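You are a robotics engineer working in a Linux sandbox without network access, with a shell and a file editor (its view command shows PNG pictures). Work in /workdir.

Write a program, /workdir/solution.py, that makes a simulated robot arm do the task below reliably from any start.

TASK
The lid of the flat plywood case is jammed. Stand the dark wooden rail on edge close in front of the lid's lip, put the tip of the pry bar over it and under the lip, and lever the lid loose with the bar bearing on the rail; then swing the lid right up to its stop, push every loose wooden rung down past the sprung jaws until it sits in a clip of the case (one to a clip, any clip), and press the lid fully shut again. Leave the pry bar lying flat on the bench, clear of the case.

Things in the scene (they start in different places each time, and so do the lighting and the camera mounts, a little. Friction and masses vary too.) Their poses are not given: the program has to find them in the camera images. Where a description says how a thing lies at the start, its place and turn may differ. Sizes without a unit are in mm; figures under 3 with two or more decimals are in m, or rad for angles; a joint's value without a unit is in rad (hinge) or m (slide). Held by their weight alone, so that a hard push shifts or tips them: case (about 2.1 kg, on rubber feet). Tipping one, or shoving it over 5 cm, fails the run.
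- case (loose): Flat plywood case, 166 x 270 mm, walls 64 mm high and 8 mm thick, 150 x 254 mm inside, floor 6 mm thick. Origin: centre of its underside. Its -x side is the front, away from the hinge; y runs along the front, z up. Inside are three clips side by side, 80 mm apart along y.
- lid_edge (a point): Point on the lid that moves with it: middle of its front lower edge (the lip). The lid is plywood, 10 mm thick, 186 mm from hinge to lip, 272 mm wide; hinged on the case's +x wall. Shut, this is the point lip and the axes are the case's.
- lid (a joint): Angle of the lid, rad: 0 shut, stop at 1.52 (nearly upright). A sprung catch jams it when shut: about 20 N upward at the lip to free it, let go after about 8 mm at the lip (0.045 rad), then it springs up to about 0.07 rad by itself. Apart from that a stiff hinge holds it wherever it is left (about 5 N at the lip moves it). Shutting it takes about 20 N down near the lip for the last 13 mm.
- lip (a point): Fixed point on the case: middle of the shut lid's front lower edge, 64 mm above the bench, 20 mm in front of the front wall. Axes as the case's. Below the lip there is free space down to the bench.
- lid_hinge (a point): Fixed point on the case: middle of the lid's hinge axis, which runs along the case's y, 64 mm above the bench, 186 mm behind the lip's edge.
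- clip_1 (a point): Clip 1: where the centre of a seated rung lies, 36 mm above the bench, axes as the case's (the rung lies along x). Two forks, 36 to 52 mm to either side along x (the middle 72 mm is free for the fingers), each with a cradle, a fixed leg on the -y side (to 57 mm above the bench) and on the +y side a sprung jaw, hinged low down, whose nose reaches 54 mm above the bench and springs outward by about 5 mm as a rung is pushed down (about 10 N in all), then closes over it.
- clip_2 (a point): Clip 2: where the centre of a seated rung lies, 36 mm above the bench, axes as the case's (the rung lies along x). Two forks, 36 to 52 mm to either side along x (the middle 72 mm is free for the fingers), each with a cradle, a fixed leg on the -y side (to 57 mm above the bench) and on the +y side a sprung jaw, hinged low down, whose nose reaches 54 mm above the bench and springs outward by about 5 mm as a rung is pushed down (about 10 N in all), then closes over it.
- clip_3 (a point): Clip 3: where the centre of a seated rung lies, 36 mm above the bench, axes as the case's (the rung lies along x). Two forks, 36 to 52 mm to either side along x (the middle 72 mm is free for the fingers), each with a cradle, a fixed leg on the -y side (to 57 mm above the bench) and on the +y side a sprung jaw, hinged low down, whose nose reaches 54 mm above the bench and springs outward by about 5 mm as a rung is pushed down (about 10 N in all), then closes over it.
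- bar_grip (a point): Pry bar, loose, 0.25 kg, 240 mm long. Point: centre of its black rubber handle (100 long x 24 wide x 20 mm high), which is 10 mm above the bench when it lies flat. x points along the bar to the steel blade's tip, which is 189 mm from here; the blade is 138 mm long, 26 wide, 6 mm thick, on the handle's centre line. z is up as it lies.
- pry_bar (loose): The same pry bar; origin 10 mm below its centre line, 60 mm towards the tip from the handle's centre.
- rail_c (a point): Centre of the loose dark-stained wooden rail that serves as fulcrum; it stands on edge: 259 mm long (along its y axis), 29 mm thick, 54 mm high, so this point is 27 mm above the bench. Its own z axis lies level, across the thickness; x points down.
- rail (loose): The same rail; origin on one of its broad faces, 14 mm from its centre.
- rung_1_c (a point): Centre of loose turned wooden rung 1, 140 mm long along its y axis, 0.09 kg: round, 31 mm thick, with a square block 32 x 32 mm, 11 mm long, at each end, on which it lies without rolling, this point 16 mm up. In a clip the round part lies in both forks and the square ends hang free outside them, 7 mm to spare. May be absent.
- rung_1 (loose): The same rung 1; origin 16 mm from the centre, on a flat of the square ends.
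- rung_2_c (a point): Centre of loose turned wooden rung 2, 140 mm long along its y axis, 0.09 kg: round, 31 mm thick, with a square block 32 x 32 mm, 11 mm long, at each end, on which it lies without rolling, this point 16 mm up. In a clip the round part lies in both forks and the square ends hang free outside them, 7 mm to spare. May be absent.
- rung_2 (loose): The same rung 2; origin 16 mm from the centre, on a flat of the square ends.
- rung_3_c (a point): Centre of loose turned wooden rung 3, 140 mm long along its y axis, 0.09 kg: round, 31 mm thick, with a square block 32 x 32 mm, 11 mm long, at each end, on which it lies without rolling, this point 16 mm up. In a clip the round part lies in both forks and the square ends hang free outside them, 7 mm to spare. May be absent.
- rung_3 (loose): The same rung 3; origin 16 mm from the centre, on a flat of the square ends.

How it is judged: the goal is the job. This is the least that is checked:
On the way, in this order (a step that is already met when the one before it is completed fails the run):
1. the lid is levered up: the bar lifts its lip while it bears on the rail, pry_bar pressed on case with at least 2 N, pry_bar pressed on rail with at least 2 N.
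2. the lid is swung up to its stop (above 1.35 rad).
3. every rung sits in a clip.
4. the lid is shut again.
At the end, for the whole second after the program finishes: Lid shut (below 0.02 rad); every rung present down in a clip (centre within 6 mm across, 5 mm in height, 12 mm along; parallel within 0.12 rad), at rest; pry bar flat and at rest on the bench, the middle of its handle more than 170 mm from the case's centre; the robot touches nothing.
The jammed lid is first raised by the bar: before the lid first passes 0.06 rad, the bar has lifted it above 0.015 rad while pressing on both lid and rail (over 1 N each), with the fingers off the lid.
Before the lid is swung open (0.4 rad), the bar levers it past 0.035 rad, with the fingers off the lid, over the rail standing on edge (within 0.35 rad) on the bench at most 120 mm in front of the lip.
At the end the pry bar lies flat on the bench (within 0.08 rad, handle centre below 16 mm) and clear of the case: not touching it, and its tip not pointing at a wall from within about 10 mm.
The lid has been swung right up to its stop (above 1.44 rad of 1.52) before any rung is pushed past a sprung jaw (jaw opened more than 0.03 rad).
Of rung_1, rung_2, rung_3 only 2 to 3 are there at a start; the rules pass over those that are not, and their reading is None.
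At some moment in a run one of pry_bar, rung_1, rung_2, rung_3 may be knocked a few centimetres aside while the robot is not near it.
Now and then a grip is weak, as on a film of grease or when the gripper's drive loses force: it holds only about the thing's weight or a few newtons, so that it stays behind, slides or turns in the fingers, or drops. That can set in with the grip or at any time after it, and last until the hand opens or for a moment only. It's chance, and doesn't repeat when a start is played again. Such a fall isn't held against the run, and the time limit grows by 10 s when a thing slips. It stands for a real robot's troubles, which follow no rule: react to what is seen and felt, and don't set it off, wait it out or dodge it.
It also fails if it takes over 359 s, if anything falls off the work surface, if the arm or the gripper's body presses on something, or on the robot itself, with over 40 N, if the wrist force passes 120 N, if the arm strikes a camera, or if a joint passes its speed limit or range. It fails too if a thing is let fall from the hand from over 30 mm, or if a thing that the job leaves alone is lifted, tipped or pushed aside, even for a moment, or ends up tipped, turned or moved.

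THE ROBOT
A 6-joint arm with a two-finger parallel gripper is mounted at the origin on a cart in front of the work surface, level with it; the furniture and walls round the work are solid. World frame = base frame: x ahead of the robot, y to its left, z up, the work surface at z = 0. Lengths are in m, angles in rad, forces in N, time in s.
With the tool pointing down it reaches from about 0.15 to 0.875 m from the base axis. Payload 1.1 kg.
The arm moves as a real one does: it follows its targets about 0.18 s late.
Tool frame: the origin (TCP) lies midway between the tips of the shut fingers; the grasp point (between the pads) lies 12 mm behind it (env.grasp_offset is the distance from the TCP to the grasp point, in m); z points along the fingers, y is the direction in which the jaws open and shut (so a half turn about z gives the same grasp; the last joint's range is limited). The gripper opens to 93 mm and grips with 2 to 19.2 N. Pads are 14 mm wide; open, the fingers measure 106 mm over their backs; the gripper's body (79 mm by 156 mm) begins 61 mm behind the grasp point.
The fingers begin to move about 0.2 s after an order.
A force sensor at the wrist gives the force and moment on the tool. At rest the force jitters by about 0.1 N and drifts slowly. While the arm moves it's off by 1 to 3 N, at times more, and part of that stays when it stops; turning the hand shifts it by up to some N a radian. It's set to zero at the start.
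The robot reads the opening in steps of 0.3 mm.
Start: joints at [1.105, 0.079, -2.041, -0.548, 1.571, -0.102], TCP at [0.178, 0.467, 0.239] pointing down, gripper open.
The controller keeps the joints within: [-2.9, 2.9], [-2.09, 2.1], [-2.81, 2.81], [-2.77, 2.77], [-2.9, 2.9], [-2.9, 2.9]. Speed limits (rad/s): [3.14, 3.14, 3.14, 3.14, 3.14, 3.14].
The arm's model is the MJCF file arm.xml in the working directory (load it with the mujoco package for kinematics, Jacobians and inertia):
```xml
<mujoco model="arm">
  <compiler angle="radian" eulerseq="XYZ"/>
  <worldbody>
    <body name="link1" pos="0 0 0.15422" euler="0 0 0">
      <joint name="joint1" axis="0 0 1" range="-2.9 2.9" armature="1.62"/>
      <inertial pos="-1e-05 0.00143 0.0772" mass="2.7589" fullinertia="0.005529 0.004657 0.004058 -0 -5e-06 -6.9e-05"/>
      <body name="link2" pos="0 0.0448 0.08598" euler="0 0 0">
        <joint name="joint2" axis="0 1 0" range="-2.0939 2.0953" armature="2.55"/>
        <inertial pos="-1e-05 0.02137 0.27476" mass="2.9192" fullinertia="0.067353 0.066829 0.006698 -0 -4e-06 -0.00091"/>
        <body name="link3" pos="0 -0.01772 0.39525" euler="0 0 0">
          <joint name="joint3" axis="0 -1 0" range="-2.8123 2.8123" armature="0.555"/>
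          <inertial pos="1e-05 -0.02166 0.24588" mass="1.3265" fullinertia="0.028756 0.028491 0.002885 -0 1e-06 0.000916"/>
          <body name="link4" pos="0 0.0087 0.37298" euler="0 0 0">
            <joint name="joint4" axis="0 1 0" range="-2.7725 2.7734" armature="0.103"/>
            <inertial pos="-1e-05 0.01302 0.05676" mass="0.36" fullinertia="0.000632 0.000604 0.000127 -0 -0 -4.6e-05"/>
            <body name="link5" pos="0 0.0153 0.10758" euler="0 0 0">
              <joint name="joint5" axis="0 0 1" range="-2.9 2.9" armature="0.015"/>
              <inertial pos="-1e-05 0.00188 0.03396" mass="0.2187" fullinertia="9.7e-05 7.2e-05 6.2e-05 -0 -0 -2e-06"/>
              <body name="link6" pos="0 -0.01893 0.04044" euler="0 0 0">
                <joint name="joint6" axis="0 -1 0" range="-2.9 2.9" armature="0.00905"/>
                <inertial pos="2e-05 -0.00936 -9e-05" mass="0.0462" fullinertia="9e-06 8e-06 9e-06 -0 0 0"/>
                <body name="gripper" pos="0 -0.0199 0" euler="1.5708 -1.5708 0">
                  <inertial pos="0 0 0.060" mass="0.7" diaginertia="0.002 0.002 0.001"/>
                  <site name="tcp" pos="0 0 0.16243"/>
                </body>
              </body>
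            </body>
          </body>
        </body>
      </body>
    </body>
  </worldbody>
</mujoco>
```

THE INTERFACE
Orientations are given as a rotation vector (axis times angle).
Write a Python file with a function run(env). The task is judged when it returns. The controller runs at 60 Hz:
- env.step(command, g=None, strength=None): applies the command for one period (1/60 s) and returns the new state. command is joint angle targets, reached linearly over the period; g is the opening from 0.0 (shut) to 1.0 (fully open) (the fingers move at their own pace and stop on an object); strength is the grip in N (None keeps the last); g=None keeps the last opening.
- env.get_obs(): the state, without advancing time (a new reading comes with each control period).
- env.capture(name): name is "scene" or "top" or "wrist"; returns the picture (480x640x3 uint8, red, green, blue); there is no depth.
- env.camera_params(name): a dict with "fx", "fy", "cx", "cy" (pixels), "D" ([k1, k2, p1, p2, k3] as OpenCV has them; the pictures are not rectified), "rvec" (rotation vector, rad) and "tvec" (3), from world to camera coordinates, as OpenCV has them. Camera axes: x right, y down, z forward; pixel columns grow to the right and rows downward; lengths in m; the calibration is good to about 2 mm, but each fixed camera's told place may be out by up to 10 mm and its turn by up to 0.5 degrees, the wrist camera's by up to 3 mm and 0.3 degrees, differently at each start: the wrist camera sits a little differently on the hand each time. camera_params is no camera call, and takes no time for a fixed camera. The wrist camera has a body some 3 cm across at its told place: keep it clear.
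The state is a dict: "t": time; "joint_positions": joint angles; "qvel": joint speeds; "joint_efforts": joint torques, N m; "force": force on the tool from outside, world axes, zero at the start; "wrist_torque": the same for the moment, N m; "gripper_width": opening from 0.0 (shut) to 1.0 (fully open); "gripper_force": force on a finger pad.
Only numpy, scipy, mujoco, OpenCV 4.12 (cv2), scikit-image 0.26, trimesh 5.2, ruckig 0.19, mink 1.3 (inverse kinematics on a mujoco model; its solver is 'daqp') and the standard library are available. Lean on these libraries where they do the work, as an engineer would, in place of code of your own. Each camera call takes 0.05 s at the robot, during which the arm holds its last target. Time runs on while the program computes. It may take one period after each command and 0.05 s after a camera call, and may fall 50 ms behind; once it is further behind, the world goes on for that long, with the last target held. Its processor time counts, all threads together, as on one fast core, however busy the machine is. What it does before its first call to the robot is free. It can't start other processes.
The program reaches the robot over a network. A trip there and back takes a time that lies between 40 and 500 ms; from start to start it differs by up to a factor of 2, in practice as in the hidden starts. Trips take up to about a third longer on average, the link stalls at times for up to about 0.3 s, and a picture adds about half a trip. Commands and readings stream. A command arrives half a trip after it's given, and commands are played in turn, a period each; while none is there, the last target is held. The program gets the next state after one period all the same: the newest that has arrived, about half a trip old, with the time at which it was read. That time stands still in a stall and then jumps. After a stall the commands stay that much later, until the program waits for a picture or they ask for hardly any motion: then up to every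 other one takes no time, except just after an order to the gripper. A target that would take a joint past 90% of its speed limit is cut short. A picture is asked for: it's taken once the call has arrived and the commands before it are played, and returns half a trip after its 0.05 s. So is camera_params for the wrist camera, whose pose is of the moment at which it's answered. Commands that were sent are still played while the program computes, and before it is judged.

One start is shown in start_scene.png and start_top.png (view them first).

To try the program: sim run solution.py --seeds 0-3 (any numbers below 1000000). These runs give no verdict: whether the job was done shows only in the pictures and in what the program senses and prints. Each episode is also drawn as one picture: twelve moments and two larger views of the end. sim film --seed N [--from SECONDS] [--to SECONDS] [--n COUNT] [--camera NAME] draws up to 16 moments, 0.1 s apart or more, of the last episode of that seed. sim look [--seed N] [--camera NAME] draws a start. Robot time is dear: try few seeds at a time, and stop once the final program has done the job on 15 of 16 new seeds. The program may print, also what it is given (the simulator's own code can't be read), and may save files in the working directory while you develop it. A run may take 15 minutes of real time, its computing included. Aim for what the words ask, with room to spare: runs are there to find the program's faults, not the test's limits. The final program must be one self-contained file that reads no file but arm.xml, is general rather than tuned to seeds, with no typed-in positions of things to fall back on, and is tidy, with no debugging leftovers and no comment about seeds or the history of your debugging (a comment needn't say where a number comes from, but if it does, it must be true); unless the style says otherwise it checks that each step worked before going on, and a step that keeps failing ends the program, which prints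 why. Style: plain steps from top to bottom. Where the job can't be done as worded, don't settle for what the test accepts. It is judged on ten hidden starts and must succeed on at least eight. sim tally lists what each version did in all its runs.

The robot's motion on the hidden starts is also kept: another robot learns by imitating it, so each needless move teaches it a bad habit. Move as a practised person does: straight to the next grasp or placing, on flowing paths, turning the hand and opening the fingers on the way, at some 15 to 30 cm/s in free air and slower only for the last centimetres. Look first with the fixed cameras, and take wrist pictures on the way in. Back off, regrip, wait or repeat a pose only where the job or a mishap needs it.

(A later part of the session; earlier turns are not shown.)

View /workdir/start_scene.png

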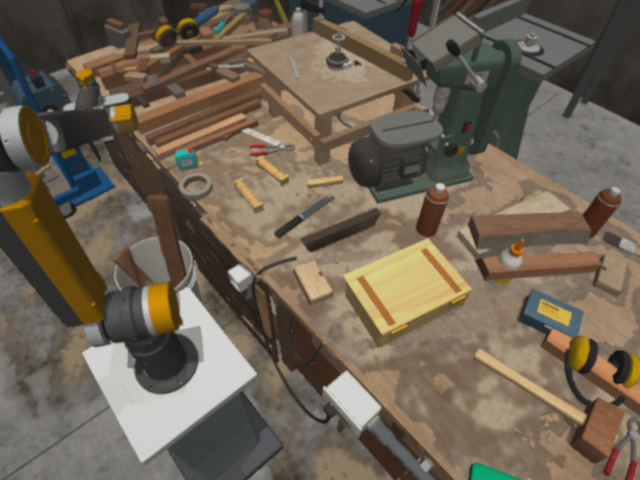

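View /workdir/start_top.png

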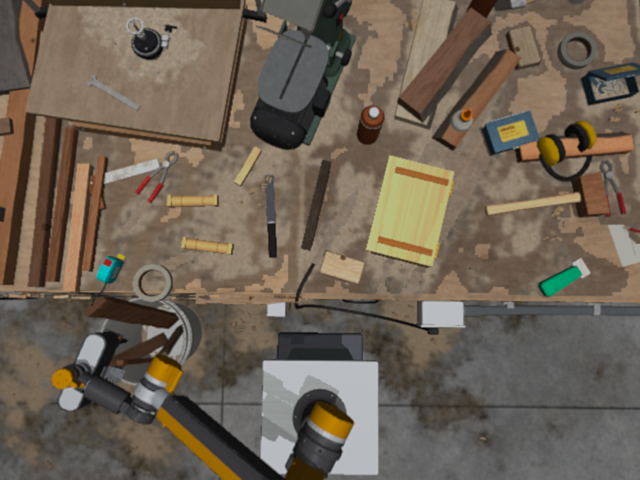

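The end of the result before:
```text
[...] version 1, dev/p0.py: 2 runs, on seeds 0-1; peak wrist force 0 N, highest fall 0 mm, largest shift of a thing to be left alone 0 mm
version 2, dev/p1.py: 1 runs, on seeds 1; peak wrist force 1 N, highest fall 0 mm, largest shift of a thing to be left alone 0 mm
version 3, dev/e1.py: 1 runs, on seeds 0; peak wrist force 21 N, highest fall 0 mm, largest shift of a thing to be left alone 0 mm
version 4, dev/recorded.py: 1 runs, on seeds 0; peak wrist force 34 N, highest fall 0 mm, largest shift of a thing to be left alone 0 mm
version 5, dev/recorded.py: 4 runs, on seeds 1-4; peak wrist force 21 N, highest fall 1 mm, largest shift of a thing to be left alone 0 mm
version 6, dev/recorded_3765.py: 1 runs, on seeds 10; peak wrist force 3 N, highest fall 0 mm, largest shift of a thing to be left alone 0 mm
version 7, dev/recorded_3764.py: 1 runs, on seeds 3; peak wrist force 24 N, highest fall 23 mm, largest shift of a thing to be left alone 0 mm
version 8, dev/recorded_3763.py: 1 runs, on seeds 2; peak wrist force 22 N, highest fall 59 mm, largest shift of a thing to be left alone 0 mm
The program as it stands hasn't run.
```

```bash
cd /workdir && cat -n solution.py | sed -n 900,1100p; cat dev/plot.py dev/show.py
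```

View /workdir/start_top.png

View /workdir/start_scene.png

```text
   900	    """Whether a rung lies along a clip, at most this far above its seat."""
   901	    seat = bench.clip_grasp(y)
   902	    along, across, up = (grasp - seat)[:3] @ turn(seat[3])
   903	    return abs(along) < 0.007 and abs(across) < 0.005 and up < height and np.abs(grasp - seat)[3:].max() < 0.09
   904	
   905	
   906	def carry_rung(robot, bench, y, grasp, home):
   907	    """Bring the rung over its clip. Returns how it has slid in the fingers, or None if it fell or was put back."""
   908	    lifted = at_height(grasp, max(bench.clip_grasp(y, HOVER)[2], grasp[2] + 0.03))
   909	    if robot.go(Leg(lifted, blend=0.05 if grasp[2] < 0.02 else 0.01), Leg(bench.clip_grasp(y, HOVER)), holding=RUNG, limit=20.0):
   910	        view = robot.look_close()
   911	        slip = rung_shift(view, robot.hand)
   912	        print('rung slip', slip)
   913	        if slip is not None and abs(slip[0]) < 0.012 and abs(slip[1]) < 0.007:
   914	            view.hide([solid for _, solid in held(RUNG)(robot.hand)])
   915	            if not bench.see_case(view, LID_STOP):
   916	                raise Failure("the open case is not where it was")
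   917	            return slip
   918	    if robot.holds(RUNG):
   919	        lay_down(robot, RUNG, home, rise(robot, 0.14), Leg(at_height(home, 0.14), blend=0.05))
   920	    return None
   921	
   922	
   923	def push_rung(robot, bench, y, slip):
   924	    """Push the rung past the jaw and let go. Returns its grasp as it then lies, or None if it is not at the clip."""
   925	    above, seat = (slid(bench.clip_grasp(y, z), -slip[0], -slip[1]) for z in (CLIP_Z + 0.036, CLIP_Z - 0.001))
   926	    legs = [Leg(above, blend=0.01)] if robot.pose[2] > above[2] else []
   927	    robot.go(*legs, Leg(seat, 0.045), holding=RUNG, limit=28.0, settle=0.2)
   928	    robot.release(RUNG)
   929	    view, seat = robot.look_close(0.0), bench.clip_grasp(y)
   930	    shift = rung_shift(view, seat)
   931	    if shift is not None:
   932	        return slid(seat, *shift)
   933	    shift, _ = fit(view, lambda x: held(RINGS)(slid(seat, 0, *x)), (0.026, 0), 0.008, angles=())  # left on top of the jaw?
   934	    return slid(seat, 0, *shift) if shift[0] > 0.012 and any(rings_seen(view, slid(seat, 0, *shift))) else None
   935	
   936	
   937	def clip_rung(robot, bench, y, grasp):
   938	    if grasp is None:
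   939	        grasp = hunt(robot, bench, RUNG, bench.rungs[0])
   940	    home = grasp_of(RUNG, pose_of(RUNG, grasp))
   941	    for _ in range(TRIES):
   942	        slip = None
   943	        if take(robot, RUNG, grasp):
   944	            slip = (0, 0) if over_clip(bench, y, grasp, 0.036) else carry_rung(robot, bench, y, grasp, home)
   945	        seen = None if slip is None else push_rung(robot, bench, y, slip)
   946	        print('seat', None if seen is None else seen - bench.clip_grasp(y))
   947	        if seen is None or not over_clip(bench, y, seen, 0.036):
   948	            robot.release(RUNG)
   949	            seen = find_again(robot, bench, RUNG, home)
   950	            print('found', seen, seen - bench.clip_grasp(y))
   951	        grasp = seen
   952	        if over_clip(bench, y, grasp, 0.006):
   953	            bench.filled.append(y)
   954	            del bench.rungs[0]
   955	            return
   956	    raise Failure("a rung does not go into its clip")
   957	
   958	
   959	# ---------------------------------------------------------------- step 5: shut the lid
   960	
   961	def pressing_pose(case, angle, sink=0.0):
   962	    """The hand's pose with the shut fingertips on the lid at this angle, over the front wall."""
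   963	    x, y, z = on_lid(angle, [0.022 - LID_LENGTH, 0, LID_TOP - WALL_TOP - sink])
   964	    return hand_at(case, x + FINGERTIP_HALF * min(angle / 0.3, 1), y, z, np.pi)
   965	
   966	
   967	def shut_lid(robot, bench):
   968	    angle = LID_STOP
   969	    for _ in range(3):
   970	        case = bench.case
   971	        behind = pressing_pose(case, angle, -0.012)
   972	        arc = [pressing_pose(case, a) for a in np.linspace(max(angle - 0.07, 0.1), 0.1, 14)]
   973	        over = [Leg(hand_at(case, 0, 0, 0.275, np.pi), blend=0.035, opening=0.0), Leg(at_height(behind, 0.272), blend=0.018)]
   974	        robot.go(rise(robot, 0.11, 0.04), *(over if angle > 0.5 else []), Leg(behind, 0.18, 0.01), Leg(arc, 0.18, 0.01),
   975	                 Leg(pressing_pose(case, 0, 0.002), 0.04), settle=0.4)
   976	        for sink in np.arange(0.004, 0.0121, 0.002):
   977	            if robot.hand[2] < LID_TOP + 0.001 or robot.load > 35:
   978	                break
   979	            robot.go(Leg(pressing_pose(case, 0, sink), 0.04), limit=45.0, settle=0.35)
   980	        print('pressed', robot.tool()[0][2], robot.state['force'])
   981	        robot.move(Leg(hand_at(case, -0.05, 0, 0.18, np.pi)))
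   982	        bench.case, angle = fit_case(robot.look_close(), case, 0.0, 0.012)
   983	        print('lid', angle)
   984	        if angle < 0.015:
   985	            return
   986	    raise Failure("the lid does not shut")
   987	
   988	
   989	def run(env):
   990	    robot = Robot(env)
   991	    try:
   992	        robot.calibrate_wrist_camera()
   993	        bench = Bench(robot.look("top"), robot.look("scene"))
   994	        print(bench.plan, bench.case, len(bench.rungs))
   995	        stand_rail(robot, bench)
   996	        lever_lid(robot, bench)
   997	        grasp = swing_lid_up(robot, bench)
   998	        for y in CLIPS_Y[:len(bench.rungs)]:
   999	            if bench.filled:
  1000	                grasp = approach_rung(robot, bench, rise(robot, HOVER))
  1001	            clip_rung(robot, bench, y, grasp)
  1002	        shut_lid(robot, bench)
  1003	        print(f"Done: {len(bench.filled)} rungs are clipped in and the lid is shut.")
  1004	    except Failure as reason:
  1005	        print(f"Stopped: {reason}.")
import pickle,cv2,numpy as np,sys
sys.path.insert(0,'dev'); from core0 import fk
d=pickle.load(open('runs/%s.pkl'%sys.argv[1],'rb')); t0,t1=(float(sys.argv[2]),float(sys.argv[3])) if len(sys.argv)>2 else (0,999)
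L=[l for l in d['log'] if t0<=l[2]['t']<=t1]; t=np.array([l[2]['t'] for l in L]); F=np.array([l[2]['force'] for l in L]); P=np.array([fk(l[2]['joint_positions'])[0] for l in L])
W=np.array([l[2]['gripper_width']*93 for l in L]); G=np.array([l[2]['gripper_force'] for l in L]); C=np.array([l[0] for l in L])
k=4; V=np.r_[np.zeros(k),np.linalg.norm(P[k:]-P[:-k],axis=1)/np.maximum(t[k:]-t[:-k],.03)]
rows=[]
for name,ys,step in [('force',F.T,5),('z mm / cmd',[P[:,2]*1e3,C[:,2]*1e3],20),('speed cm/s',[V*100],10),('width, grip',[W,G],10)]:
    im=np.full((300,1900,3),255,np.uint8); lo,hi=np.min(ys)-1,np.max(ys)+1; X=lambda a:(40+(a-t[0])/(t[-1]-t[0])*1850); Y=lambda a:(290-(a-lo)/(hi-lo)*280)
    for y in np.arange(np.ceil(lo/step)*step,hi,step): cv2.line(im,(40,int(Y(y))),(1900,int(Y(y))),(220,)*3); cv2.putText(im,'%d'%y,(0,int(Y(y))+4),0,.4,(0,0,0))
    for x in np.arange(np.ceil(t[0]),t[-1],1 if t[-1]-t[0]<30 else 2): cv2.line(im,(int(X(x)),0),(int(X(x)),300),(220,)*3); cv2.putText(im,'%d'%x,(int(X(x)),296),0,.4,(0,0,0))
    for y,c in zip(ys,[(0,0,255),(0,160,0),(255,0,0)]): cv2.polylines(im,[np.c_[X(t),Y(y)].astype(np.int32)],False,c,1,16)
    cv2.putText(im,name,(50,15),0,.5,(0,0,0)); rows.append(im)
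cv2.imwrite('plot.png',np.vstack(rows))
import pickle,cv2,numpy as np,sys
d=pickle.load(open('runs/%s.pkl'%sys.argv[1],'rb')); a=int(sys.argv[2]); P=d['pics'][a:][:int(sys.argv[3]) if len(sys.argv)>3 else 12]; ims=[p[1][...,::-1].copy() for p in P]
for i,(m,p) in enumerate(zip(ims,P)): cv2.putText(m,'%d t=%.1f'%(i+a,p[3]['t']),(5,20),0,.7,(255,255,0),2)
while len(ims)%3: ims.append(ims[0]*0)
cv2.imwrite('m.png',np.vstack([np.hstack(ims[i:i+3]) for i in range(0,len(ims),3)]))
```

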